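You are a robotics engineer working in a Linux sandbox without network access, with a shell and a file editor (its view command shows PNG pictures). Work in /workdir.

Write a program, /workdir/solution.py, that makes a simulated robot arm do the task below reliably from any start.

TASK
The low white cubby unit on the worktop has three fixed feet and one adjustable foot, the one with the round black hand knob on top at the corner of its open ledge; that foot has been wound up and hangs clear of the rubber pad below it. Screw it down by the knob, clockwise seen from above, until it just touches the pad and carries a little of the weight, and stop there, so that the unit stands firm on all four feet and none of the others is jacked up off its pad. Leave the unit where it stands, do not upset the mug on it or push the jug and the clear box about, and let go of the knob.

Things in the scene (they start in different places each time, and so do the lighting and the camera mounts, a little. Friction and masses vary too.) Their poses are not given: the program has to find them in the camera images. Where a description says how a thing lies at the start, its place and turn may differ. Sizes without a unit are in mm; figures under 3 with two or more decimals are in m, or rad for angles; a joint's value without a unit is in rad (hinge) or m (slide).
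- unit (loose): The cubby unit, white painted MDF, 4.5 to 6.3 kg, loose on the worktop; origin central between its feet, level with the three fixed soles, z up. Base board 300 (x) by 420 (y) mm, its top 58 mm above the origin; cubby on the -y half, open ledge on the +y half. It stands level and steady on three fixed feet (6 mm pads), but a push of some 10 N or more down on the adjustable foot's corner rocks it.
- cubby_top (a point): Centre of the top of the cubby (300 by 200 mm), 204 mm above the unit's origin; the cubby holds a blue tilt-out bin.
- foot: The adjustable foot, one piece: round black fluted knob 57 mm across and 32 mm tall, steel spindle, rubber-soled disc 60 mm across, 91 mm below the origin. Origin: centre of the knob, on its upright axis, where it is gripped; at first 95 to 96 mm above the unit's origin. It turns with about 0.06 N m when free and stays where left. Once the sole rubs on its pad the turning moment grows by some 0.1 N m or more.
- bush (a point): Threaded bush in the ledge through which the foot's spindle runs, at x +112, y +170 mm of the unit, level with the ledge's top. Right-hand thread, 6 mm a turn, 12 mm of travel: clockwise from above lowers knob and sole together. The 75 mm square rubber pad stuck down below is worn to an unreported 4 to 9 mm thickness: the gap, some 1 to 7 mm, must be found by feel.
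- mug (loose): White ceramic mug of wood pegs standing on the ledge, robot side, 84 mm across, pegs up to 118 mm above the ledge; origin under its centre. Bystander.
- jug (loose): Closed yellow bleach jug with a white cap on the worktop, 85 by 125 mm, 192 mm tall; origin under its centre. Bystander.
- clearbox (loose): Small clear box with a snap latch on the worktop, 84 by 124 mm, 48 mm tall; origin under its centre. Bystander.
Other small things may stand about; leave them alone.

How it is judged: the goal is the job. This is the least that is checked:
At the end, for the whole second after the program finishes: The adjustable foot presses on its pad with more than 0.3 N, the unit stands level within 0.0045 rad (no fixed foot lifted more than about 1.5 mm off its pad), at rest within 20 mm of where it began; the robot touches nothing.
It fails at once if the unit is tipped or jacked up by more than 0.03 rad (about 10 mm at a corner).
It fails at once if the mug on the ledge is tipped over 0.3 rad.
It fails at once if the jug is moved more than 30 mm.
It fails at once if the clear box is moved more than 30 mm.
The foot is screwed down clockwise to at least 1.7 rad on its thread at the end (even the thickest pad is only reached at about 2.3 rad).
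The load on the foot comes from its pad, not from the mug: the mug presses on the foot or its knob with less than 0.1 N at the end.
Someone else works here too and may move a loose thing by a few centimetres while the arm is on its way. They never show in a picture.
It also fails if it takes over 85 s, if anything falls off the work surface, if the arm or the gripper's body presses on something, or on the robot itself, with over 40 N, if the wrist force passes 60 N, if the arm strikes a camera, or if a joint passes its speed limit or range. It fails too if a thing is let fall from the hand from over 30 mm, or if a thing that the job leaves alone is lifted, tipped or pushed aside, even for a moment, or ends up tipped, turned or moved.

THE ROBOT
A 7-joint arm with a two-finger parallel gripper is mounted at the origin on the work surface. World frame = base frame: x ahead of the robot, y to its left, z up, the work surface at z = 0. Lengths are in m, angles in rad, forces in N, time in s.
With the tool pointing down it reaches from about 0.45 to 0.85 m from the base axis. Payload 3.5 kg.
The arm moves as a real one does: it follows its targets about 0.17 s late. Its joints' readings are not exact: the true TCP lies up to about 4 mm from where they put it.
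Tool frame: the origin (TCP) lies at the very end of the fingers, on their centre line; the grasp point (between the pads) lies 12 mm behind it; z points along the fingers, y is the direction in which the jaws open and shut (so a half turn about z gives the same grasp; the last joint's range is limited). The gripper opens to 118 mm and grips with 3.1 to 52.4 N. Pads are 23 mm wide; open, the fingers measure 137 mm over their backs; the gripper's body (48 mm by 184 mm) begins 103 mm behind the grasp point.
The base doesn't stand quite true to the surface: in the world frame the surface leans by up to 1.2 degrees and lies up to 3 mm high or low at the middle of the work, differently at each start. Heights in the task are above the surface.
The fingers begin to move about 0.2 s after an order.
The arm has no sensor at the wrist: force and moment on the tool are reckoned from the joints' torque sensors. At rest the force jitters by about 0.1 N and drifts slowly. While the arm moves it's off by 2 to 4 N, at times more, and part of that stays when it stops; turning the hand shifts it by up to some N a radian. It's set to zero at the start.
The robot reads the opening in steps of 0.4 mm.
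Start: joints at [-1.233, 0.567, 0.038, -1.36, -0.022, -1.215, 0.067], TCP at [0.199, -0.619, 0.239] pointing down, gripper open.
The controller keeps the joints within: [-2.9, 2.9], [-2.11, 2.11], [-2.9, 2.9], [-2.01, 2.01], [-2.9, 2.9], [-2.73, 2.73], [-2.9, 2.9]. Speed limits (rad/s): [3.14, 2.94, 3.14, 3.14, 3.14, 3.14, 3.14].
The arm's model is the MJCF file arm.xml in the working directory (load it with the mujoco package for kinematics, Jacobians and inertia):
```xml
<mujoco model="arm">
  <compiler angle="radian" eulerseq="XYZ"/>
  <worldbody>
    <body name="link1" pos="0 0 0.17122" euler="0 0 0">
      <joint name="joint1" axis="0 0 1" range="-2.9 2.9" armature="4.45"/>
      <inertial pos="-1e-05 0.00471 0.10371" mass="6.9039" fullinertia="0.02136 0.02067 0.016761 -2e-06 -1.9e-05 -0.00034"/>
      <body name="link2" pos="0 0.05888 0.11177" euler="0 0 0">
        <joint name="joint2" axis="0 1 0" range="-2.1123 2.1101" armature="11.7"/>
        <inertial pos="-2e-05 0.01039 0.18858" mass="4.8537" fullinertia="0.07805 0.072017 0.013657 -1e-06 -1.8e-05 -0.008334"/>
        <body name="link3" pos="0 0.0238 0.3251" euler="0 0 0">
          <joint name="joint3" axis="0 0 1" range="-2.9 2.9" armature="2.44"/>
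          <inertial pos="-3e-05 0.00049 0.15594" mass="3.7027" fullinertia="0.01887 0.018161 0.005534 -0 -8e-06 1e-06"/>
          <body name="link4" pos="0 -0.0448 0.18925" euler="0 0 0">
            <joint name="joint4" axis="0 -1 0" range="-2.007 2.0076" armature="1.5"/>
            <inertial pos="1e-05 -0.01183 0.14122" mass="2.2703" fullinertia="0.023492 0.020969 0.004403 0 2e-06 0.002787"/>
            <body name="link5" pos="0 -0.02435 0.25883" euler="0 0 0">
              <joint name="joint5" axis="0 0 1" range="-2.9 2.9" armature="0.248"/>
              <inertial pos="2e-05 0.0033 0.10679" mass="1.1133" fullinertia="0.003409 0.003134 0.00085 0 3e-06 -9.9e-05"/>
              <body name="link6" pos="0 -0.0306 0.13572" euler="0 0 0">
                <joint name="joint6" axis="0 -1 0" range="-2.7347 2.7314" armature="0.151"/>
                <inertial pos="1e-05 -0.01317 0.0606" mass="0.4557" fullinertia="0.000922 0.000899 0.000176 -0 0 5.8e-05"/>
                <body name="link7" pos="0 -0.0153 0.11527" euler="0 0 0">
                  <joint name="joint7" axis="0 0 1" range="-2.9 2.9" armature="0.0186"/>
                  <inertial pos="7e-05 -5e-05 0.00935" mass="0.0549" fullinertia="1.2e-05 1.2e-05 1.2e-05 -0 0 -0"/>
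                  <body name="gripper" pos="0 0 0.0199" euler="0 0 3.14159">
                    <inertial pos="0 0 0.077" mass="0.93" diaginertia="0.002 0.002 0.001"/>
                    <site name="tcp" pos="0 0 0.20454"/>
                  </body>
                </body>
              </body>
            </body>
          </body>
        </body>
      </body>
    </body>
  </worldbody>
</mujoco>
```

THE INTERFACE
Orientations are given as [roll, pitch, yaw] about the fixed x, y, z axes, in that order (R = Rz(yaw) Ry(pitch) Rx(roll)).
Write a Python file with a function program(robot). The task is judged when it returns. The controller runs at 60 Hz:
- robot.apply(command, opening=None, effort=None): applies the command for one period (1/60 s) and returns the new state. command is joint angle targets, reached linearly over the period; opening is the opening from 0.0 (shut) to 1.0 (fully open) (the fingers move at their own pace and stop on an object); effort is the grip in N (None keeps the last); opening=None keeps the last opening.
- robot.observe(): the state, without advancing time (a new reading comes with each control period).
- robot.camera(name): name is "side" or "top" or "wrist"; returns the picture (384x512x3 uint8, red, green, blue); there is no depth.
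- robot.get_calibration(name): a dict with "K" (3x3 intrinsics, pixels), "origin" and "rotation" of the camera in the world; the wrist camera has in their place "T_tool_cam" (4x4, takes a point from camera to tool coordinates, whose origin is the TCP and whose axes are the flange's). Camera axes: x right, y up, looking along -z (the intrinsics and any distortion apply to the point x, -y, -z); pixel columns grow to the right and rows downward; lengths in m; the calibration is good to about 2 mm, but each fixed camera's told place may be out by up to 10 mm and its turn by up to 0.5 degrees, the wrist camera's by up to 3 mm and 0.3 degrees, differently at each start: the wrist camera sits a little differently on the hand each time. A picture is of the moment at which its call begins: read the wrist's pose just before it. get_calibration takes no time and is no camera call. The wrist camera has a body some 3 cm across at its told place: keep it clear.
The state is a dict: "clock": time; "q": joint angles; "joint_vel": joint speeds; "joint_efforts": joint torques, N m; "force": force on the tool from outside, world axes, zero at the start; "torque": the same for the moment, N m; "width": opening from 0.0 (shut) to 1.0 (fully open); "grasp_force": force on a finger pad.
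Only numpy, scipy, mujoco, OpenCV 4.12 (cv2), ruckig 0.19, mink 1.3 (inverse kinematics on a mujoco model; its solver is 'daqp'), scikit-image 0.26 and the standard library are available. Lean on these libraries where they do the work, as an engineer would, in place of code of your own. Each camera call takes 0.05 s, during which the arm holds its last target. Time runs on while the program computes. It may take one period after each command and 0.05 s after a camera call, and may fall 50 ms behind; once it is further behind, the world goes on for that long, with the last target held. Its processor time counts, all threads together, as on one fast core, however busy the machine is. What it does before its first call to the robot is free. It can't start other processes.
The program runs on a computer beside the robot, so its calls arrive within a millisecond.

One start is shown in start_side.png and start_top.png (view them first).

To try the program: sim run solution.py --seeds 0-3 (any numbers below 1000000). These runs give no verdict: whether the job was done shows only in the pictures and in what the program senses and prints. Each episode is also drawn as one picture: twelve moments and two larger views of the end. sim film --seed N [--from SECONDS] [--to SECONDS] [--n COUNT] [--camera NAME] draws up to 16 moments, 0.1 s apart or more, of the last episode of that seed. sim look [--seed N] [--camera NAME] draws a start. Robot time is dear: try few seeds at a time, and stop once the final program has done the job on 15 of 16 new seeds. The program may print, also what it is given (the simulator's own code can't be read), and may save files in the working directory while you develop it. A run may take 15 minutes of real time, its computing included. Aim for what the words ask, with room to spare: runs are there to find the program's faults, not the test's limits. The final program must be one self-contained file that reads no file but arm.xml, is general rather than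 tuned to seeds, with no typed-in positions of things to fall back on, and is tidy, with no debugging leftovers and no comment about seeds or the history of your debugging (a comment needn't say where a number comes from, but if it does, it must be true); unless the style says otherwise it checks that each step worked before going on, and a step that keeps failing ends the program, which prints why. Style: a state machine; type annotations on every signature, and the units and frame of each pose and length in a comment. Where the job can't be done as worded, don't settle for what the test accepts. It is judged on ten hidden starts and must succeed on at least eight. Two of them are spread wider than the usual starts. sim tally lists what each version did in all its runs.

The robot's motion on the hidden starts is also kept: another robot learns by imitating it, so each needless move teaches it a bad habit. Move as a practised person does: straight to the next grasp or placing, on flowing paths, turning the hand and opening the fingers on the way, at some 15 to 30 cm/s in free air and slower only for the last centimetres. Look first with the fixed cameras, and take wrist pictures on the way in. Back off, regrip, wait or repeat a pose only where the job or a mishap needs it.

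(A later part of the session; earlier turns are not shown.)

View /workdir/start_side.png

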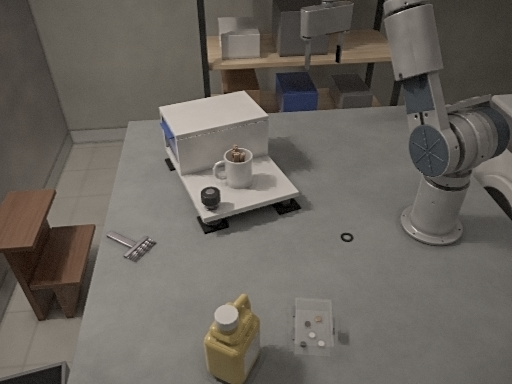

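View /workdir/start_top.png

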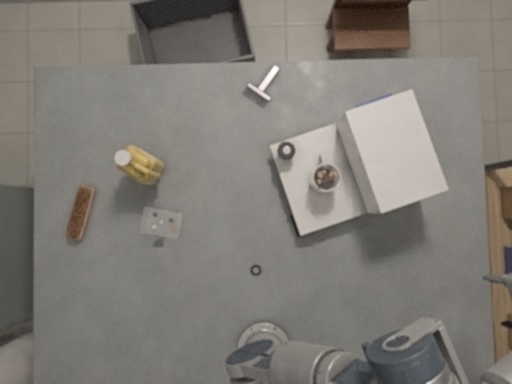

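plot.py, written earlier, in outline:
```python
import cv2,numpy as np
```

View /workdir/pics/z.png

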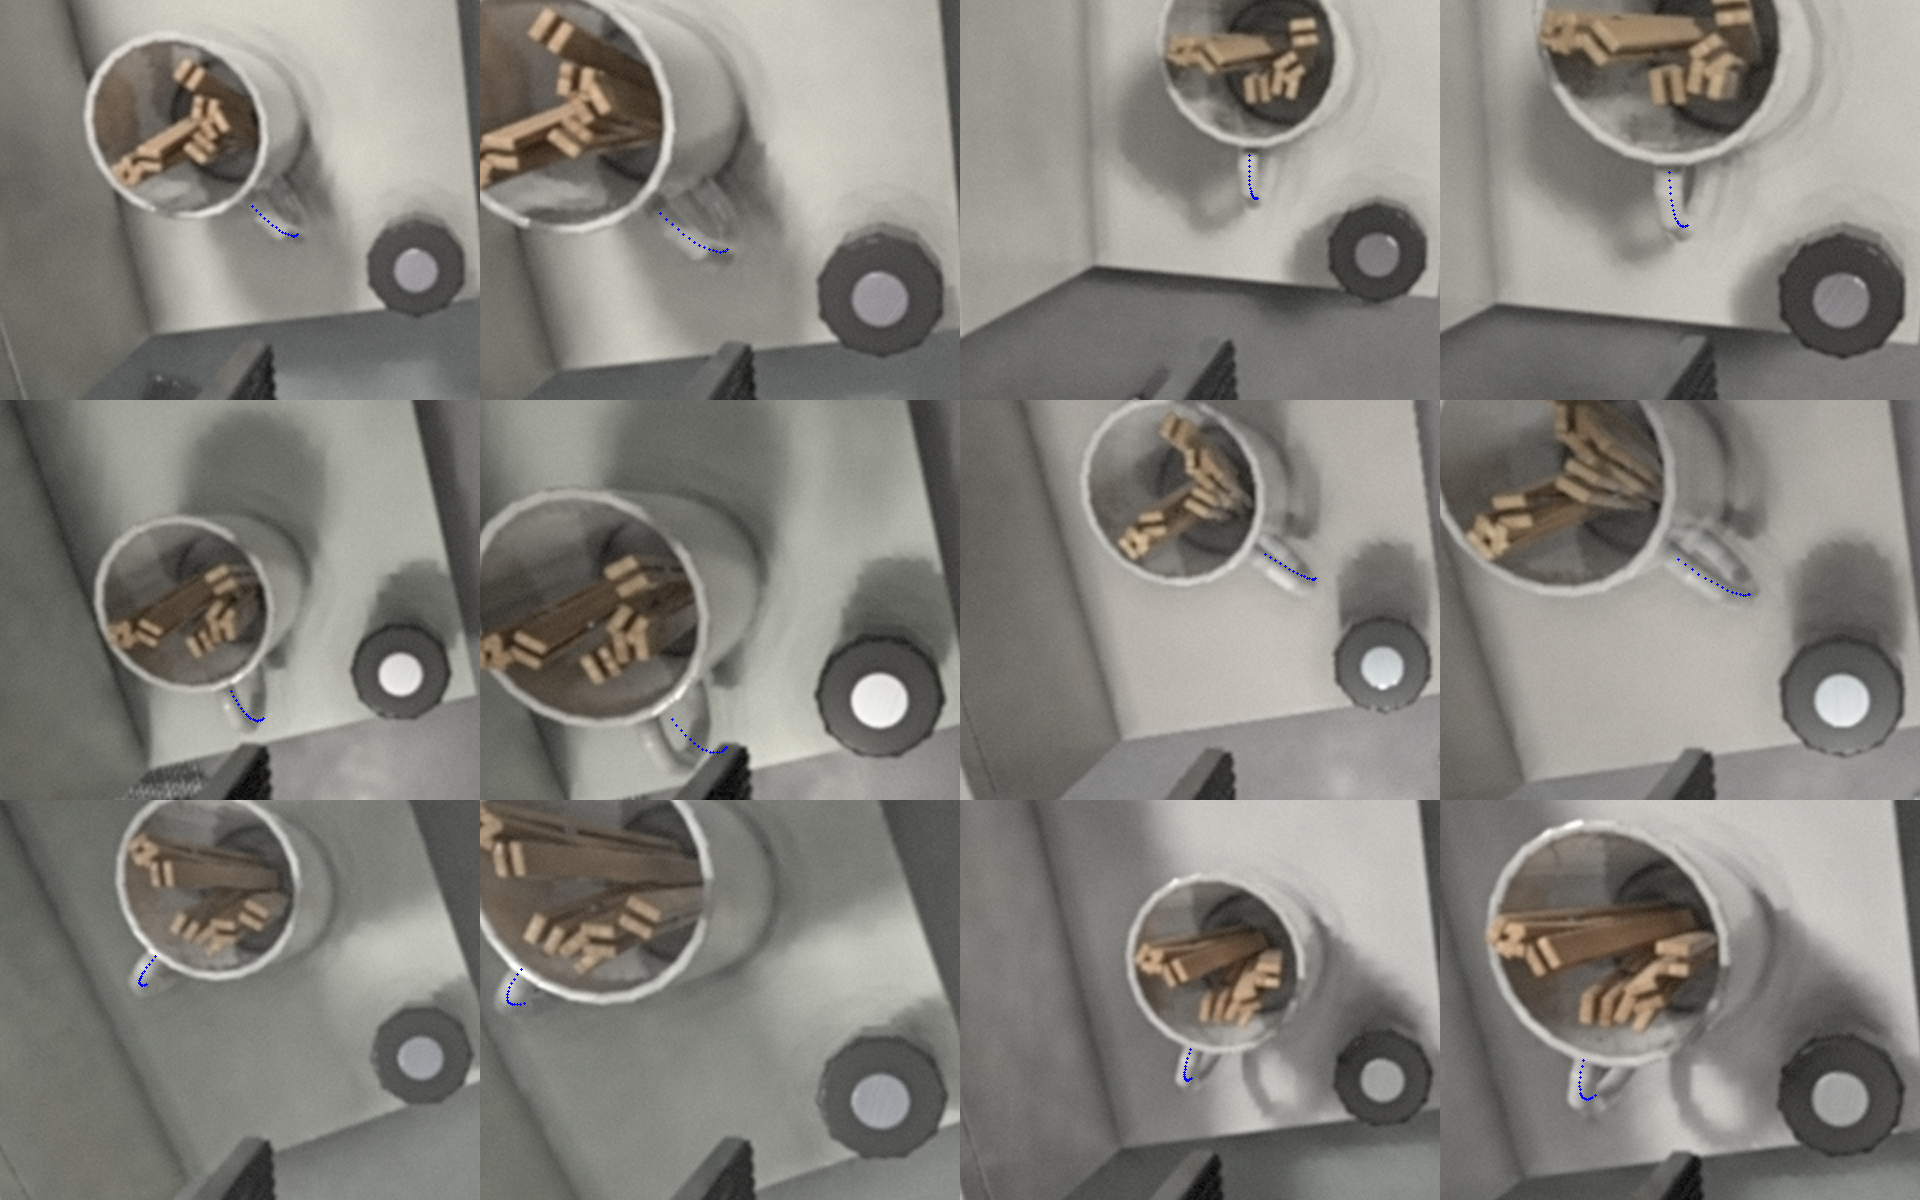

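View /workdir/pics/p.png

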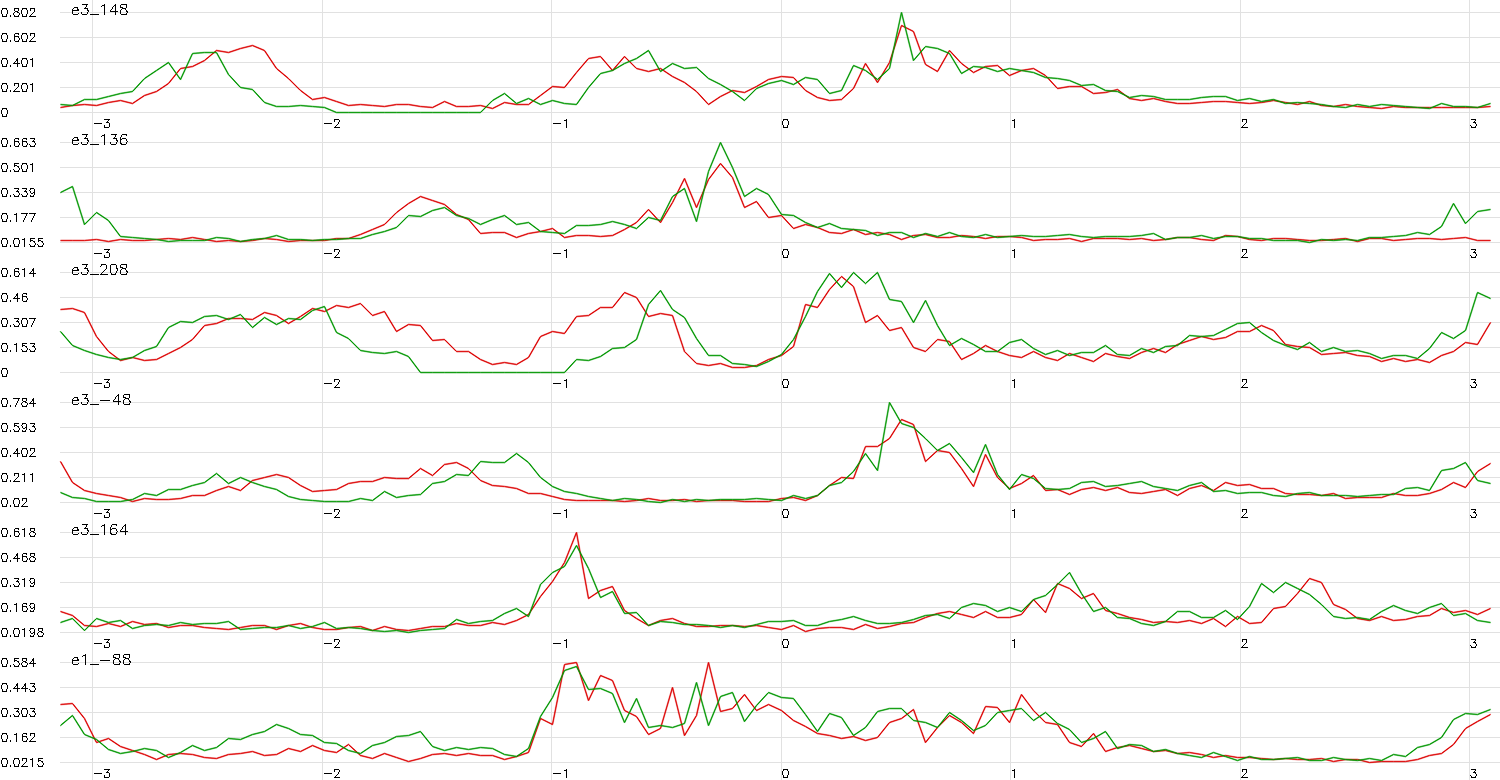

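```bash
cd /workdir; cat > solution.py <<'E'
"""Screw the cubby unit's adjustable foot down until it just bears on its pad.

The fixed cameras find the knob; the wrist camera, calibrated on the finger pads, centres the
hand on it on the way in and checks that the mug is clear of the fingers' sweep. The last joint
then turns the knob while the hand follows the thread down. The pad is felt as wind-up of that
joint's servo, which is far less noisy than the moment reckoned from the torque sensors.

Units: m, rad, s, N, N m. Frames: "world" is the robot's base frame; "tool" has its origin at
the TCP, z along the fingers and y along the jaws' travel. "Roll" is the last joint's angle: with
the tool pointing down, rising roll turns the hand clockwise seen from above.
"""
from __future__ import annotations

from collections import deque
from dataclasses import dataclass
from enum import Enum, auto
from typing import Any, Callable, Protocol

import cv2
import mink
import mujoco
import numpy as np
from numpy.typing import ArrayLike, NDArray
from ruckig import InputParameter, OutputParameter, Result, Ruckig, Synchronization
from scipy.ndimage import gaussian_filter1d, map_coordinates
from scipy.optimize import least_squares, minimize
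from scipy.spatial.transform import Rotation

Array = NDArray[np.floating]

PERIOD = 1 / 60  # s

# The scene.
KNOB_TOP = 0.1175  # m, world z of the knob's top at the start, on a true surface
KNOB_RADIUS = 0.028  # m
CAP_RADIUS = 0.0118  # m, the steel cap in the knob's top, as it measures in pictures
LEAD = 0.006 / (2 * np.pi)  # m of descent per rad of turn
LIKELY_TURN = 8.2  # rad, closes the widest gap expected, with some to spare
MAX_TURN = 10.5  # rad, still short of the thread's end
MUG_RIM_HEIGHT = 0.0415  # m above the knob's top
MUG_RADIUS = 0.042  # m
HANDLE_REACH = 0.075  # m, from the mug's axis to the centre line of the handle's tip
HANDLE_RADIUS = 0.005  # m, of the handle's cross-section

# The hand.
FULL_OPENING = 0.118  # m
OPENING = 0.068  # m, round the knob
FINGER_THICKNESS = 0.0095  # m, along tool y
FINGER_HALF_WIDTH = 0.0115  # m, along tool x
GRIP_DEPTH = 0.018  # m, TCP below the knob's top
GRIP_FORCE = 12.0  # N
ROLL_LIMIT = 2.8  # rad, either way
MUG_MARGIN = 0.004  # m, kept between the open fingers and the mug

# Motion.
CRUISE_HEIGHT = 0.26  # m, world z of the TCP, clears the cubby
HOVER_HEIGHT = 0.205  # m, world z of the TCP, clears the pegs and the jug
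CRUISE_SPEED = 0.28  # m/s
VERTICAL_SPEED = 0.15  # m/s
LANDING_SPEED = 0.07  # m/s
SWING_SPEED = 1.5  # rad/s, roll with the hand empty
TURN_SPEED = 0.7  # rad/s, roll with the knob in the hand

# Feel.
TOUCH_MOMENT = 0.05  # N m above free turning: the sole has met the pad
SEATED_MOMENT = 0.09  # N m above free turning: it carries a little weight
STIFF_MOMENT = 0.2  # N m, too much for a foot that hangs free
BUMP_FORCE = 7.0  # N, a finger has landed on something
JAM_FORCE = 25.0  # N, the hand is fighting the unit
GIVE_DEADBAND = 2.0  # N
GIVE_RATE = 0.0002  # m/s per N beyond the deadband

MAX_TRIES = 3
TIME_LIMIT = 75.0  # s


class Robot(Protocol):
    def apply(self, command: Array, opening: float | None = None,
              effort: float | None = None) -> dict[str, Any]: ...

    def observe(self) -> dict[str, Any]: ...

    def camera(self, name: str) -> NDArray[np.uint8]: ...

    def get_calibration(self, name: str) -> dict[str, Any]: ...


class StepFailed(Exception):
    """A step cannot be completed; the message says why."""


# ---------------------------------------------------------------------------------- vision

class View:
    """A picture and its camera. Points are in m, in the frame in which the pose is given."""

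    def __init__(self, picture: NDArray[np.uint8], intrinsics: Array, pose: Array) -> None:
        # pose: 4x4, camera to world (or to tool)
        self.picture = picture
        self.origin = pose[:3, 3]
        self.projection = intrinsics @ np.diag([1.0, -1.0, -1.0]) @ pose[:3, :3].T
        grey = cv2.cvtColor(picture, cv2.COLOR_RGB2GRAY).astype(np.float32)
        self.grey = cv2.GaussianBlur(grey, (0, 0), 0.7)
        self.log_grey = cv2.GaussianBlur(np.log(grey + 12), (0, 0), 0.8)

    def project(self, points: Array) -> Array:
        """Pixel column and row of each point."""
        homogeneous = (points - self.origin) @ self.projection.T
        return homogeneous[..., :2] / homogeneous[..., 2:]

    def rectify(self, image: NDArray[Any], centre: Array, half: float, step: float) -> NDArray[Any]:
        """Resample the level square centre +- half (m), step (m) a cell; columns along x."""
        cells = round(half / step)
        corner = centre - [cells * step, cells * step, 0] - self.origin
        homography = self.projection @ np.column_stack([[step, 0, 0], [0, step, 0], corner])
        return cv2.warpPerspective(image, homography, (2 * cells + 1,) * 2,
                                   flags=cv2.INTER_LINEAR | cv2.WARP_INVERSE_MAP)


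def sample(image: Array, pixels: Array) -> Array:
    """The image's values at (column, row) positions."""
    return map_coordinates(image, [pixels[..., 1], pixels[..., 0]], order=1, mode="nearest")


def spokes(angles: Array) -> Array:
    """Level unit vectors at the given angles (rad) from the x axis."""
    return np.stack([np.cos(angles), np.sin(angles), np.zeros_like(angles)], axis=-1)


def fixed_view(robot: Robot, name: str) -> View:
    """A picture from a fixed camera, world frame."""
    calibration = robot.get_calibration(name)
    pose = np.eye(4)
    pose[:3, :3] = Rotation.from_euler("xyz", calibration["rotation"]).as_matrix()
    pose[:3, 3] = calibration["origin"]
    return View(robot.camera(name), calibration["K"], pose)


def ring_scores(view: View, centre: Array, half: float, step: float,
                radii: tuple[float, ...]) -> list[Array]:
    """For each radius (m), a rectified map: +1 where a circle brightens outward, -1 inward."""
    plane = view.rectify(view.log_grey, centre, half, step)
    slope_x = cv2.Sobel(plane, -1, 1, 0, scale=1 / 8)
    slope_y = cv2.Sobel(plane, -1, 0, 1, scale=1 / 8)
    strength = np.hypot(slope_x, slope_y) + 0.03
    scores = []
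    for radius in radii:
        reach = int(radius / step) + 3
        y, x = np.mgrid[-reach:reach + 1, -reach:reach + 1]
        distance = np.hypot(x, y) + 1e-6
        ring = np.exp(-0.5 * ((distance - radius / step) / 0.8) ** 2)
        ring /= ring.sum() * distance
        scores.append(cv2.filter2D(slope_x / strength, -1, (ring * x).astype(np.float32))
                      + cv2.filter2D(slope_y / strength, -1, (ring * y).astype(np.float32)))
    return scores


def take_peak(scores: Array, centre: Array, step: float) -> tuple[Array, float]:
    """The best point (m, world) of a rectified map and its score; erases it from the map."""
    _, best, _, cell = cv2.minMaxLoc(scores)
    cv2.circle(scores, cell, round(KNOB_RADIUS / step), 0, -1)
    return centre + np.append((np.array(cell) - len(scores) // 2) * step, 0), best


def knob_scores(view: View, centre: Array, half: float, step: float) -> Array:
    """Rectified map of the likeness to a dark disc with a bright cap, 0 to 1."""
    rim, cap = ring_scores(view, centre, half, step, (KNOB_RADIUS, CAP_RADIUS))
    return np.sqrt(rim.clip(0) * (-cap).clip(0))


def survey_knob(top: View, side: View) -> Array | None:
    """Centre of the knob's top (m, world) from the fixed cameras, good to a centimetre or two."""
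    centre = np.append(top.origin[:2], KNOB_TOP)
    scores = knob_scores(top, centre, 0.55, 0.0025)
    candidates = []
    for _ in range(4):
        point, score = take_peak(scores, centre, 0.0025)
        side_point, side_score = take_peak(knob_scores(side, point, 0.07, 0.002), point, 0.002)
        if score > 0.55:
            place = (point + side_point) / 2 if side_score > 0.45 else point
            candidates.append((score + 0.5 * side_score, place))
    return max(candidates, key=lambda candidate: candidate[0])[1] if candidates else None


def locate_knob(view: View, guess: Array) -> Array | None:
    """Centre of the knob's top (m, world) from a wrist picture, within 9 cm of the guess."""
    guess = np.append(guess[:2], KNOB_TOP)
    point, score = take_peak(knob_scores(view, guess, 0.12, 0.001), guess, 0.001)
    if score < 0.45:
        return None
    rays = spokes(np.linspace(0, 2 * np.pi, 72, endpoint=False))
    radii = CAP_RADIUS + np.arange(-0.003, 0.003, 0.0001)
    circle = np.column_stack([rays[:, :2], np.ones(len(rays))])
    for _ in range(2):
        profiles = sample(view.grey, view.project(point + rays[:, None] * radii[:, None]))
        edge = 1e3 * radii[gaussian_filter1d(profiles, 5, order=1, mode="nearest").argmin(axis=1)]
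        fit = 1e-3 * least_squares(lambda c: circle @ c - edge, [0, 0, 1e3 * CAP_RADIUS],
                                   loss="cauchy", f_scale=0.2).x
        point = point + [fit[0], fit[1], 0]
    # The cap's apparent size tells how far along the line of sight it is. That is weighed
    # against the nominal height, the more the nearer the camera.
    sight = point - view.origin
    trust = 1 / (1 + (sight[2] / 0.26) ** 4)
    return point + sight * trust * (CAP_RADIUS / fit[2] - 1)


def pad_outline() -> tuple[Array, Array]:
    """Points on the outlines of the fully open pads, and their edges' directions (m, tool)."""
    near, far, tip, root = 0.0111, -0.0083, -0.001, -0.061  # as they measure in wrist pictures
    face = FULL_OPENING / 2
    back = face + 0.0023
    corners = np.array([[near, back, tip], [near, face, tip], [far, face, tip],
                        [far, face, root], [far, back, root], [near, back, root]])
    points, directions = [], []
    for pad in (corners * [1, -1, 1], corners):
        for start, end, count in zip(pad, np.roll(pad, -1, axis=0), (6, 12, 16, 6, 6, 16)):
            points.append(start + np.linspace(0.2, 0.8, count)[:, None] * (end - start))
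            directions.append(np.tile(end - start, (count, 1)))
    return np.vstack(points), np.vstack(directions)


def camera_offset(view: View) -> Array | None:
    """The wrist camera's true place less its told place (m, tool), from a tool-frame view."""
    points, directions = pad_outline()
    pixels = view.project(points)
    along = view.project(points + 0.01 * directions) - pixels
    normals = along[:, ::-1] * [1, -1] / np.linalg.norm(along, axis=1, keepdims=True)
    pads = pixels.reshape(2, -1, 2)
    outward = (pads - pads.mean(axis=1, keepdims=True)).reshape(-1, 2)
    normals *= np.sign((outward * normals).sum(axis=1, keepdims=True))

    def misfit(offset_mm: Array) -> Array:
        edge = view.project(points - 1e-3 * offset_mm[..., None, :])
        step = sample(view.log_grey, edge + normals) - sample(view.log_grey, edge - normals)
        return -np.tanh(step / 0.5).mean(axis=-1)

    grid = np.mgrid[-5:6, -5:6, -2:7:2].reshape(3, -1).T.astype(float)
    start = grid[misfit(grid).argmin()]
    simplex = start + 0.5 * np.vstack([np.zeros(3), np.eye(3)])
    fit = minimize(misfit, start, method="Nelder-Mead",
                   options={"xatol": 0.02, "initial_simplex": simplex})
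    return 1e-3 * fit.x if fit.fun < -0.35 else None


HANDLE_ANGLES = np.radians(np.arange(0.0, 360.0, 3.0))  # rad, about world z


@dataclass
class Mug:
    rim: Array  # m, world, centre of the rim
    handle_votes: Array  # evidence for each of HANDLE_ANGLES

    def discs(self) -> list[tuple[Array, float]]:
        """Centres (m, world) and radii (m) of upright cylinders that cover mug and handle."""
        handle = spokes(HANDLE_ANGLES[self.handle_votes.argmax()])
        return [(self.rim, MUG_RADIUS)] + [(self.rim + reach * handle, HANDLE_RADIUS)
                                           for reach in np.linspace(MUG_RADIUS, HANDLE_REACH, 6)]


def locate_mug(view: View, knob: Array) -> Mug | None:
    """The mug, if a wrist picture shows it near the knob (m, world): a rim round wooden pegs."""
    centre, half, step = knob + [0, 0, MUG_RIM_HEIGHT], 0.18, 0.002
    inner, outer = ring_scores(view, centre, half, step, (MUG_RADIUS - 0.0045, MUG_RADIUS))
    red, green, blue = cv2.split(view.rectify(view.picture, centre, half, step).astype(np.float32))
    wood = ((red > 1.3 * blue + 5) & (red > 1.12 * green)).astype(np.float32)
    rim, score = take_peak((inner - 0.5 * outer) * (cv2.blur(wood, (31, 31)) > 0.05), centre, step)
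    if score < 0.45:
        return None
    # Try the handle's upper arc in each direction and look for an edge on both of its sides.
    arc = np.linspace(0, 1.35, 16)[:, None]
    reach = MUG_RADIUS + (HANDLE_REACH - MUG_RADIUS) * np.cos(arc)
    drop = 0.044 - 0.031 * np.sin(arc)
    line = rim + spokes(HANDLE_ANGLES)[:, None] * reach - drop * [0, 0, 1]
    sight = line - view.origin
    across = np.cross(np.gradient(line, axis=1), sight)
    across /= np.linalg.norm(across, axis=-1, keepdims=True)
    left_out, left_in, right_in, right_out = (
        sample(view.log_grey, view.project(line + across * offset))
        for offset in np.add.outer([-HANDLE_RADIUS, HANDLE_RADIUS], [-0.001, 0.001]).ravel())
    edges = np.tanh(np.sqrt(np.abs((left_out - left_in) * (right_out - right_in))) / 0.08)
    at_rim_level = view.origin + sight * (rim[2] - view.origin[2]) / sight[..., 2:]
    visible = np.linalg.norm(at_rim_level - rim, axis=-1) > MUG_RADIUS + 0.005
    return Mug(rim, (edges * visible).mean(axis=1))


def free_sweep(knob: Array, mug: Mug | None, heading: float) -> tuple[float, float]:
    """The first long range of roll (rad) over which the open fingers stay clear of the mug.

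    knob: m, world. heading: rad, world yaw of the tool's x axis at zero roll.
    """
    rolls = np.linspace(-ROLL_LIMIT, ROLL_LIMIT, 113)
    free = np.ones(len(rolls), dtype=bool)
    for centre, radius in mug.discs() if mug else []:
        x = np.abs(spokes(heading - rolls) @ (centre - knob)) - FINGER_HALF_WIDTH
        y = np.abs(spokes(heading - rolls + np.pi / 2) @ (centre - knob))
        y -= OPENING / 2 + FINGER_THICKNESS
        free &= np.hypot(x.clip(0), y.clip(0)) > radius + MUG_MARGIN
    runs = np.flatnonzero(np.diff(np.r_[False, free, False])).reshape(-1, 2)
    ranges = [(rolls[first], rolls[end - 1]) for first, end in runs]
    longest = max((high - low for low, high in ranges), default=0.0)
    if longest < 0.7:
        raise StepFailed("the mug leaves the fingers no room to turn the knob")
    return next((low, high) for low, high in ranges if high - low > 0.85 * longest)


# ------------------------------------------------------------------------- motion and feel

class Track:
    """Jerk-limited motion of some coordinates towards a goal that may change on the way."""

    def __init__(self, start: ArrayLike, acceleration: float, jerk: float) -> None:
        self.position = np.array(start, dtype=float, ndmin=1)
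        count = len(self.position)
        self.generator = Ruckig(count, PERIOD)
        self.input, self.output = InputParameter(count), OutputParameter(count)
        self.input.max_acceleration = [acceleration] * count
        self.input.max_jerk = [jerk] * count
        self.input.synchronization = Synchronization.Phase
        self.place(self.position)

    def place(self, position: ArrayLike) -> None:
        """Stand still at the position from now on."""
        self.position = np.array(position, dtype=float, ndmin=1)
        self.input.current_position = self.position
        self.input.current_velocity = self.input.current_acceleration = 0 * self.position
        self.done = True

    def go(self, goal: ArrayLike, speed: float) -> None:
        goal = np.array(goal, dtype=float, ndmin=1)
        way = np.abs(goal - self.position) + 1e-9
        self.input.target_position = goal
        self.input.max_velocity = speed * np.maximum(way / np.linalg.norm(way), 0.3)
        self.generator.reset()
        self.done = False

    def advance(self) -> None:
        if not self.done:
            self.done = self.generator.update(self.input, self.output) != Result.Working
            self.output.pass_to_input(self.input)
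            self.position = np.array(self.output.new_position)


class RollLoad:
    """The moment on the last joint, from how far it trails the course it would run unloaded.

    The delay, the two lags and the stiffness were measured on this arm.
    """

    DELAY_SHARE = 0.36  # the delay is two periods and this share of a third
    POLES = (0.8225, 0.7065)  # per period
    STIFFNESS = 200.0  # N m/rad

    def __init__(self, roll: float) -> None:
        self.targets = deque([roll] * 4, maxlen=4)  # rad, oldest first
        self.lags = [roll, roll]  # rad
        self.recent = deque([0.0], maxlen=3)  # N m

    def feed(self, target: float) -> None:
        """Account for one period with this roll target (rad)."""
        self.targets.append(target)
        value = self.DELAY_SHARE * self.targets[0] + (1 - self.DELAY_SHARE) * self.targets[1]
        for index, pole in enumerate(self.POLES):
            value = self.lags[index] = pole * self.lags[index] + (1 - pole) * value

    def measure(self, roll: float) -> float:
        """The moment (N m) resisting clockwise turning, given the roll read (rad)."""
        self.recent.append(self.STIFFNESS * (self.lags[-1] - roll))
        return float(np.mean(self.recent))


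class Arm:
    """Moves the downward-pointing tool along its tracks and keeps what it senses."""

    def __init__(self, robot: Robot, model: mujoco.MjModel) -> None:
        self.robot = robot
        self.reading = robot.observe()
        self.measured = mink.Configuration(model, self.reading["q"])
        # The roll is commanded directly, so the inverse kinematics hold it at zero.
        self.planned = mink.Configuration(model, np.append(self.reading["q"][:6], 0.0))
        self.tool_task = mink.FrameTask("tcp", "site", 1.0, [1.0, 1.0, 0.0])
        self.posture_task = mink.PostureTask(model, np.array([0, 0, 0.05, 0, 0, 0, 0.05]))
        self.posture_task.set_target(self.planned.q)
        self.pose = self.tool_pose(self.measured)  # 4x4, tool to world
        self.level = Track(self.pose[:2, 3], 0.6, 4.0)  # m, world x and y of the TCP
        self.height = Track(self.pose[2, 3], 0.6, 4.0)  # m, world z of the TCP
        self.roll = Track(self.reading["q"][6], 4.0, 30.0)  # rad
        self.shift = np.zeros(3)  # m, world, added to the tracks while working the knob
        self.opening = FULL_OPENING  # m, as ordered
        self.roll_load = RollLoad(self.reading["q"][6])
        self.moment = 0.0  # N m on the last joint, resisting clockwise turning
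        self.force = np.zeros(3)  # N, world, on the tool; smoothed, bias removed
        self.force_bias = np.zeros((3, 3))  # N, world, per term of bias_terms
        self.force_history: list[tuple[Array, Array]] = []

    @staticmethod
    def tool_pose(configuration: mink.Configuration) -> Array:
        """4x4, tool to world, m."""
        return configuration.get_transform_frame_to_world("tcp", "site").as_matrix()

    @property
    def tcp(self) -> Array:
        """m, world, as read."""
        return self.pose[:3, 3]

    @property
    def width(self) -> float:
        """m between the pads, as read."""
        return self.reading["width"] * FULL_OPENING

    @property
    def heading(self) -> float:
        """rad, world yaw of the tool's x axis at the commanded place and zero roll."""
        pose = self.tool_pose(self.planned)
        return float(np.arctan2(pose[1, 0], pose[0, 0]))

    def bias_terms(self) -> Array:
        """The force reading's error turns with the hand: a constant plus a sinusoid in yaw."""
        return np.append(self.pose[:2, 0], 1.0)

    def learn_force_bias(self) -> None:
        """Fit that error to the readings so far, which must all be from free air."""
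        terms, forces = map(np.array, zip(*self.force_history))
        self.force_bias = np.linalg.lstsq(terms, forces, rcond=0.02)[0]
        self.force = np.zeros(3)

    def step(self) -> None:
        """Run one control period."""
        held = self.roll_load.targets[-1]
        for track in (self.level, self.height, self.roll):
            track.advance()
        place = np.append(self.level.position, self.height.position) + self.shift
        down = mink.SO3.from_rpy_radians(np.pi, 0.0, self.heading)
        self.tool_task.set_target(mink.SE3.from_rotation_and_translation(down, place))
        for _ in range(2):
            change = mink.solve_ik(self.planned, [self.tool_task, self.posture_task], 1.0,
                                   "daqp", damping=1e-6)
            self.planned.integrate_inplace(change, 1.0)
        if np.linalg.norm(self.tool_pose(self.planned)[:3, 3] - place) > 0.002:
            raise StepFailed("the knob is out of the arm's reach")
        before = self.reading["clock"]
        self.reading = self.robot.apply(np.append(self.planned.q[:6], self.roll.position),
                                        self.opening / FULL_OPENING, GRIP_FORCE)
        for _ in range(round((self.reading["clock"] - before) / PERIOD) - 1):
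            self.roll_load.feed(held)
        self.roll_load.feed(self.roll.position[0])
        self.moment = self.roll_load.measure(self.reading["q"][6])
        self.measured.update(self.reading["q"])
        self.pose = self.tool_pose(self.measured)
        self.force_history.append((self.bias_terms(), self.reading["force"]))
        unbiased = self.reading["force"] - self.bias_terms() @ self.force_bias
        self.force += 0.25 * (unbiased - self.force)

    def run_until(self, condition: Callable[[], bool], timeout: float) -> bool:
        """Run until the condition holds; False if it does not within the timeout (s)."""
        deadline = self.reading["clock"] + timeout
        while not condition():
            if self.reading["clock"] > deadline:
                return False
            self.step()
        return True

    def give_way(self) -> None:
        """Yield for one period to the force on the tool, so as not to rock or drag the unit."""
        if np.linalg.norm(self.force) > JAM_FORCE:
            raise StepFailed("the knob pushes back too hard on the hand")
        excess = self.force - self.force.clip(-GIVE_DEADBAND, GIVE_DEADBAND)
        self.shift += GIVE_RATE * PERIOD * excess

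    def wrist_view(self, intrinsics: Array, mount: Array) -> View:
        """A wrist picture, world frame. mount: 4x4, camera to tool, m."""
        self.measured.update(self.robot.observe()["q"])
        pose = self.tool_pose(self.measured) @ mount
        return View(self.robot.camera("wrist"), intrinsics, pose)


# --------------------------------------------------------------------------- state machine

class State(Enum):
    SURVEY = auto()
    APPROACH = auto()
    ALIGN = auto()
    DESCEND = auto()
    BACK_OFF = auto()
    GRIP = auto()
    TURN = auto()
    FEEL = auto()
    WIND_BACK = auto()
    LEAVE = auto()
    DONE = auto()


class FootJob:
    """One method for each state; each does its step, checks it and returns the next state."""

    def __init__(self, robot: Robot, model: mujoco.MjModel) -> None:
        self.robot = robot
        self.arm = Arm(robot, model)
        calibration = robot.get_calibration("wrist")
        self.intrinsics = calibration["K"]
        self.mount = np.array(calibration["T_tool_cam"])  # 4x4, camera to tool, m
        self.knob = np.full(3, np.nan)  # m, world, centre of the knob's top
        self.mug: Mug | None = None
        self.sweep = (-ROLL_LIMIT, ROLL_LIMIT)  # rad, the range of roll clear of the mug
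        self.turned = 0.0  # rad, clockwise
        self.free_moments: list[float] = []  # N m, read while turning short of the pad
        self.touches = 0  # stops in a row at which the sole rubbed
        self.failures: dict[str, int] = {}

    def run(self) -> None:
        handlers = {
            State.SURVEY: self.survey, State.APPROACH: self.approach, State.ALIGN: self.align,
            State.DESCEND: self.descend, State.BACK_OFF: self.back_off, State.GRIP: self.grip,
            State.TURN: self.turn, State.FEEL: self.feel, State.WIND_BACK: self.wind_back,
            State.LEAVE: self.leave,
        }
        state = State.SURVEY
        while state is not State.DONE:
            try:
                if self.arm.reading["clock"] > TIME_LIMIT and state is not State.LEAVE:
                    raise StepFailed("time has run out")
                state = handlers[state]()
            except StepFailed as failure:
                print(f"Giving up in {state.name}: {failure}.")
                in_hand = self.arm.opening == 0.0
                state = State.LEAVE if in_hand else State.DONE

    def retry(self, reason: str, state: State) -> State:
        """Go on with the state, unless the same thing has gone wrong too often."""
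        self.failures[reason] = self.failures.get(reason, 0) + 1
        if self.failures[reason] >= MAX_TRIES:
            raise StepFailed(reason)
        print(f"Trying again: {reason}.")
        return state

    def distance_to_go(self) -> float:
        """m, level, from the commanded TCP to the knob's axis."""
        return float(np.linalg.norm(self.knob[:2] - self.arm.level.position))

    def moment_rise(self) -> float:
        """N m by which the knob now resists more than it does when free."""
        return self.arm.moment - float(np.median(self.free_moments))

    def look(self) -> bool:
        """Update the knob, the mug and the free sweep from a wrist picture; False if no knob."""
        view = self.arm.wrist_view(self.intrinsics, self.mount)
        knob = locate_knob(view, self.knob)
        if knob is None:
            return False
        self.knob = knob
        mug = locate_mug(view, knob)
        if mug is not None:
            if self.mug is not None and np.linalg.norm(mug.rim - self.mug.rim) < 0.01:
                mug.handle_votes += self.mug.handle_votes
            self.mug = mug
        self.sweep = free_sweep(knob, self.mug, self.arm.heading)
        return True

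    def let_go(self) -> None:
        """Open the fingers just clear of the knob."""
        arm = self.arm
        arm.opening = OPENING
        if not arm.run_until(lambda: arm.width > OPENING - 0.004, 2.0):
            raise StepFailed("the fingers do not open")

    def survey(self) -> State:
        """Find the knob with the fixed cameras and calibrate the wrist camera on the pads."""
        knob = survey_knob(fixed_view(self.robot, "top"), fixed_view(self.robot, "side"))
        if knob is None:
            return self.retry("the fixed cameras show no knob", State.SURVEY)
        self.knob = knob
        offset = camera_offset(View(self.robot.camera("wrist"), self.intrinsics, self.mount))
        if offset is None:
            print("The pads are not clear in the wrist picture; using the told camera place.")
        else:
            self.mount[:3, 3] += offset
        return State.APPROACH

    def approach(self) -> State:
        """Fly over the cubby, winding the hand back and narrowing the fingers on the way."""
        arm = self.arm
        arm.opening = OPENING
        arm.height.go(CRUISE_HEIGHT, VERTICAL_SPEED)
        arm.level.go(self.knob[:2], CRUISE_SPEED)
        arm.roll.go(self.sweep[0], SWING_SPEED)
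        if not arm.run_until(lambda: self.distance_to_go() < 0.09, 10.0):
            raise StepFailed("the hand does not get to the knob")
        arm.height.go(HOVER_HEIGHT, VERTICAL_SPEED)
        if self.look():
            arm.level.go(self.knob[:2], CRUISE_SPEED)
        return State.ALIGN

    def align(self) -> State:
        """Come over the knob, at a roll from which the fingers can sweep freely."""
        arm = self.arm
        arm.run_until(lambda: self.distance_to_go() < 0.015, 3.0)
        if not self.look():
            arm.run_until(lambda: False, 0.4)
            return self.retry("the wrist camera shows no knob", State.ALIGN)
        arm.level.go(self.knob[:2], CRUISE_SPEED)
        arm.roll.go(self.sweep[0], SWING_SPEED)
        if not arm.run_until(lambda: self.distance_to_go() < 0.01
                             and abs(arm.roll.position[0] - self.sweep[0]) < 0.1, 5.0):
            raise StepFailed("the hand does not come over the knob")
        if not arm.force_bias.any():
            arm.learn_force_bias()
        return State.DESCEND

    def descend(self) -> State:
        """Lower the fingers round the knob, with a last picture on the way."""
        arm = self.arm

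        def bumped() -> bool:
            return arm.force[2] > BUMP_FORCE

        arm.height.go(self.knob[2] - GRIP_DEPTH, VERTICAL_SPEED)
        arm.run_until(lambda: bumped() or arm.tcp[2] < self.knob[2] + 0.06, 3.0)
        if not bumped():
            if not self.look():
                return self.retry("the wrist camera has lost the knob", State.BACK_OFF)
            roll_to_spare = arm.roll.position[0] - self.sweep[0]
            if self.distance_to_go() > 0.008 or not -0.11 < roll_to_spare < 0.5:
                return self.retry("the knob or the mug has moved", State.BACK_OFF)
            goal = self.knob - [0, 0, GRIP_DEPTH]  # m, world
            arm.level.go(goal[:2], LANDING_SPEED)
            arm.height.go(goal[2], LANDING_SPEED)
            arrived = arm.run_until(
                lambda: bumped() or np.linalg.norm(arm.tcp - goal) < 0.0015, 3.0)
            if arrived and not bumped():
                return State.GRIP
        arm.height.place(arm.tcp[2])
        return self.retry("something stops the fingers coming down", State.BACK_OFF)

    def back_off(self) -> State:
        """Rise clear of the knob and the mug for a fresh look."""
        arm = self.arm
        self.let_go()
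        arm.height.go(HOVER_HEIGHT, VERTICAL_SPEED)
        arm.run_until(lambda: arm.height.done, 3.0)
        arm.level.place(arm.level.position + arm.shift[:2])
        arm.height.place(arm.height.position + arm.shift[2])
        arm.shift[:] = 0.0
        return State.ALIGN

    def grip(self) -> State:
        """Close on the knob."""
        arm = self.arm
        arm.opening = 0.0
        closed = arm.run_until(lambda: arm.reading["grasp_force"] > 0.8 * GRIP_FORCE
                               and arm.width < 2 * KNOB_RADIUS + 0.003, 1.5)
        if not closed or arm.width < 2 * KNOB_RADIUS - 0.004:
            return self.retry("the fingers have not closed on the knob", State.BACK_OFF)
        return State.TURN

    def turn(self) -> State:
        """Turn clockwise, following the thread, until the sole rubs or the sweep is used up."""
        arm = self.arm
        start = arm.roll.position[0]
        arm.roll.go(self.sweep[1], TURN_SPEED)
        while not arm.roll.done:
            before = arm.roll.position[0]
            arm.step()
            arm.give_way()
            self.turned += arm.roll.position[0] - before
            arm.shift[2] -= LEAD * (arm.roll.position[0] - before)
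            if arm.width < 2 * KNOB_RADIUS - 0.004:
                return self.retry("the knob has slipped out of the fingers", State.BACK_OFF)
            if self.turned > MAX_TURN:
                raise StepFailed("the foot finds no pad within its travel")
            if arm.reading["joint_vel"][6] > TURN_SPEED / 2 and not self.touches:
                self.free_moments.append(arm.moment)
            # Even the narrowest gap takes a radian to close: the first half shows free turning.
            if self.turned > 0.5 and arm.roll.position[0] > start + 0.06:
                if np.median(self.free_moments) > STIFF_MOMENT:
                    raise StepFailed("the knob does not turn freely")
                if self.moment_rise() > TOUCH_MOMENT:
                    arm.roll.place(arm.roll.position)
        return State.FEEL

    def feel(self) -> State:
        """As the hand comes to rest, tell from the moment still held whether the foot bears."""
        arm = self.arm
        while arm.roll.position[0] - arm.roll_load.lags[-1] > 0.004:
            arm.step()
            arm.give_way()
        rise = self.moment_rise()
        self.touches = self.touches + 1 if rise > TOUCH_MOMENT else 0
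        # On a slippery pad the moment stays low, but it has kept up over further nudges.
        if rise > SEATED_MOMENT or self.touches >= MAX_TRIES:
            print(f"The foot bears on its pad after {self.turned:.2f} rad: "
                  f"the moment is up by {rise:.2f} N m.")
            return State.LEAVE
        return State.TURN if arm.roll.position[0] < self.sweep[1] - 0.07 else State.WIND_BACK

    def wind_back(self) -> State:
        """Let go and wind the hand back by as much as the foot may still need."""
        arm = self.arm
        self.let_go()
        needed = 0.7 if self.touches else max(LIKELY_TURN - self.turned, 1.5)  # rad
        goal = max(self.sweep[1] - needed, self.sweep[0])
        arm.roll.go(goal, SWING_SPEED)
        if not arm.run_until(lambda: abs(arm.reading["q"][6] - goal) < 0.03, 6.0):
            raise StepFailed("the hand does not wind back")
        return State.GRIP

    def leave(self) -> State:
        """Let go and lift the fingers clear of the knob."""
        arm = self.arm
        arm.roll.place(arm.roll.position)
        self.let_go()
        clear = arm.tcp[2] + GRIP_DEPTH + 0.04  # m, world z
        arm.height.go(clear - arm.shift[2], VERTICAL_SPEED)
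        if not arm.run_until(lambda: arm.height.done and arm.tcp[2] > clear - 0.003, 3.0):
            raise StepFailed("the hand does not come clear of the knob")
        return State.DONE


def program(robot: Robot) -> None:
    cv2.setNumThreads(1)
    FootJob(robot, mujoco.MjModel.from_xml_path("arm.xml")).run()
E
cat > dev.py <<'E'
import sys; sys.path.insert(0,'/workdir')
import solution as S, numpy as np, pickle, mujoco, cv2, time, hashlib, os, json
OPT=json.load(open('/workdir/opt.json'))
class Rec:
    def __init__(s,r): s.r=r; s.log=[]; s.pics=[]; s.job=None; s.tag=''
    def apply(s,q,o=None,e=None):
        st=s.r.apply(q,o,e); a=s.job.arm
        s.log.append(dict(st,qc=np.array(q),moment=a.moment,f=a.force.copy(),shift=a.shift.copy(),tcp=a.tcp.copy(),tag=s.tag,turned=s.job.turned)); return st
    def observe(s): return s.r.observe()
    def get_calibration(s,n): return s.r.get_calibration(n)
    def camera(s,n):
        st=s.r.observe(); im=s.r.camera(n); s.pics.append(dict(name=n,img=im,s=st,cal=s.r.get_calibration(n))); return im
def program(robot):
    for k,v in OPT.get('set',{}).items(): setattr(S,k,v)
    cv2.setNumThreads(1); m=mujoco.MjModel.from_xml_path('arm.xml'); R=Rec(robot); J=S.FootJob(R,m); R.job=J; a=J.arm; seq=[]
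    def wrap(n):
        f=getattr(J,n)
        def g():
            R.tag=n; seq.append(f"{n}@{a.reading['clock']:.1f}"); return f()
        setattr(J,n,g)
    for n in 'survey approach align descend back_off grip turn feel wind_back leave'.split(): wrap(n)
    lk=J.look
    def look():
        t=time.process_time(); r=lk(); mg=J.mug
        R.pics[-1].update(knob=J.knob.copy(),mount=J.mount.copy(),discs=mg.discs() if mg else None)
        print('look',r,(J.knob*1e3).round(1),'z',a.tcp[2].round(3),'mug',None if mg is None else round(1e3*min(np.linalg.norm((c-J.knob)[:2])-r for c,r in mg.discs())),np.round(J.sweep,2),f'{time.process_time()-t:.3f}s'); return r
    J.look=look
    J.run(); print(' '.join(seq),'end',round(a.reading['clock'],1))
    print('offset',((J.mount-robot.get_calibration('wrist')['T_tool_cam'])[:3,3]*1e3).round(1),'free',np.median(J.free_moments).round(3),'shift',((a.shift+[0,0,S.LEAD*J.turned])*1e3).round(1))
    if OPT.get('probe'):   # grip again and turn on, to see where on the load curve it stopped
        R.tag='probe'; z=J.knob[2]-S.GRIP_DEPTH; a.height.go(z,.1); a.roll.go(min(a.roll.position[0],1.9),1.5); a.run_until(lambda:False,1.8); a.opening=0.; a.run_until(lambda:False,.6)
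        a.roll.go(a.roll.position[0]+.8,.4)
        while not a.roll.done: a.step(); a.give_way()
    name=hashlib.md5(R.pics[0]['img'].tobytes()).hexdigest()[:5]; print('log',name)
    pickle.dump(dict(log=R.log,pics=R.pics),open(f'data/r_{name}.pkl','wb'))
E
cat > pr.py <<'E'
import sys,pickle,numpy as np
from plot import plot
pan=[]
for n in sys.argv[2:]:
    L=pickle.load(open(f'data/r_{n}.pkl','rb'))['log']; g=lambda k:np.array([l[k] for l in L]); t=g('clock')
    if 'm' in sys.argv[1]: s=t>t[g('tag')=='grip'][0]; pan.append((n+' moment',t[s],g('moment')[s].clip(-.15,1)))
    if 'f' in sys.argv[1]: s=t>t[g('tag')=='descend'][0]; pan.append((n+' force',t[s],g('f')[s]))
    if 'v' in sys.argv[1]: s=t<7; v=np.gradient(g('tcp'),axis=0)/np.gradient(np.r_[t[0],t[:-1]]+np.r_[-1/60,0*t[1:]])[:,None]; pan.append((n+' speed, vz, z',t[s],np.c_[np.linalg.norm(v,axis=1),v[:,2],g('tcp')[:,2]][s]))
plot(pan,H=max(110,min(220,1700//len(pan))))
E
echo '{"probe":1}' > opt.json; sim run dev.py --seeds 4,5,11,85
```

```text
seed 4: ran (13.57 s)
  peaks (forces smoothed over 0.04 s; joint_speed as a share of its limit): {'wrist_N': 9.09, 'joint_speed': 0.48}
  printed:
    look True [681.2 151.4 118.7] z 0.263 mug 91 [-2.8  2.8] 0.043s
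    look True [680.7 151.6 118.6] z 0.258 mug 91 [-2.8  2.8] 0.048s
    look True [679.9 151.9 119.6] z 0.178 mug 58 [-2.8  2.8] 0.033s
    Giving up in TURN: the knob does not turn freely.
    survey@0.0 approach@0.0 align@3.4 descend@3.8 grip@5.3 turn@5.6 leave@6.5 end 7.6
    offset [ 0.1  0.3 -0.2] free 0.245 shift [ 0.   0.  -0.1]
    log 45f61
seed 5: ran (13.48 s)
  peaks (forces smoothed over 0.04 s; joint_speed as a share of its limit): {'wrist_N': 9.93, 'joint_speed': 0.48}
  printed:
    look True [653.9 140.  120.6] z 0.262 mug 39 [-1.55  0.6 ] 0.044s
    look True [653.3 140.6 119.5] z 0.258 mug 74 [-2.8  2.8] 0.033s
    look True [652.6 140.7 120.3] z 0.179 mug 66 [-2.8  2.8] 0.033s
    Giving up in TURN: the knob does not turn freely.
    survey@0.0 approach@0.0 align@3.3 descend@3.8 grip@5.2 turn@5.5 leave@6.4 end 7.5
    offset [-1.4 -0.4  0.5] free 0.253 shift [ 0.   0.  -0.1]
    log 0ecc3
seed 11: ran (12.72 s)
  peaks (forces smoothed over 0.04 s; joint_speed as a share of its limit): {'wrist_N': 12.2, 'joint_speed': 0.48}
  printed:
    look True [593.5 -85.9 127.8] z 0.262 mug 35 [-0.85  0.95] 0.044s
    look True [596.  -84.8 122.7] z 0.257 mug 58 [-2.8  2.8] 0.054s
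    look True [596.1 -86.4 118.6] z 0.181 mug 57 [-2.8  2.8] 0.033s
    Giving up in TURN: the knob does not turn freely.
    survey@0.0 approach@0.0 align@2.5 descend@3.0 grip@4.5 turn@4.8 leave@5.7 end 6.8
    offset [ 2.8 -0.6  0.8] free 0.651 shift [-0.   0.3  0.2]
    log 15a5d
seed 85: ran (13.03 s)
  peaks (forces smoothed over 0.04 s; joint_speed as a share of its limit): {'wrist_N': 9.34, 'joint_speed': 0.48}
  printed:
    look True [683.  -41.4 118.6] z 0.263 mug 51 [-2.8  2.8] 0.033s
    look True [682.8 -40.7 117.8] z 0.258 mug 51 [-2.8  2.8] 0.031s
    look True [681.6 -42.  115.7] z 0.176 mug 51 [-2.8  2.8] 0.033s
    Giving up in TURN: the knob does not turn freely.
    survey@0.0 approach@0.0 align@2.8 descend@3.2 grip@4.8 turn@5.1 leave@6.0 end 7.1
    offset [ 2.4  0.3 -0.1] free 0.619 shift [-0.   0.   0.2]
    log 4b680
seed 4 drawn, picture: /workdir/pics/film_23_4.png
seed 5 drawn, picture: /workdir/pics/film_23_5.png
seed 11 drawn, picture: /workdir/pics/film_23_11.png
seed 85 drawn, picture: /workdir/pics/film_23_85.png
4 run
```

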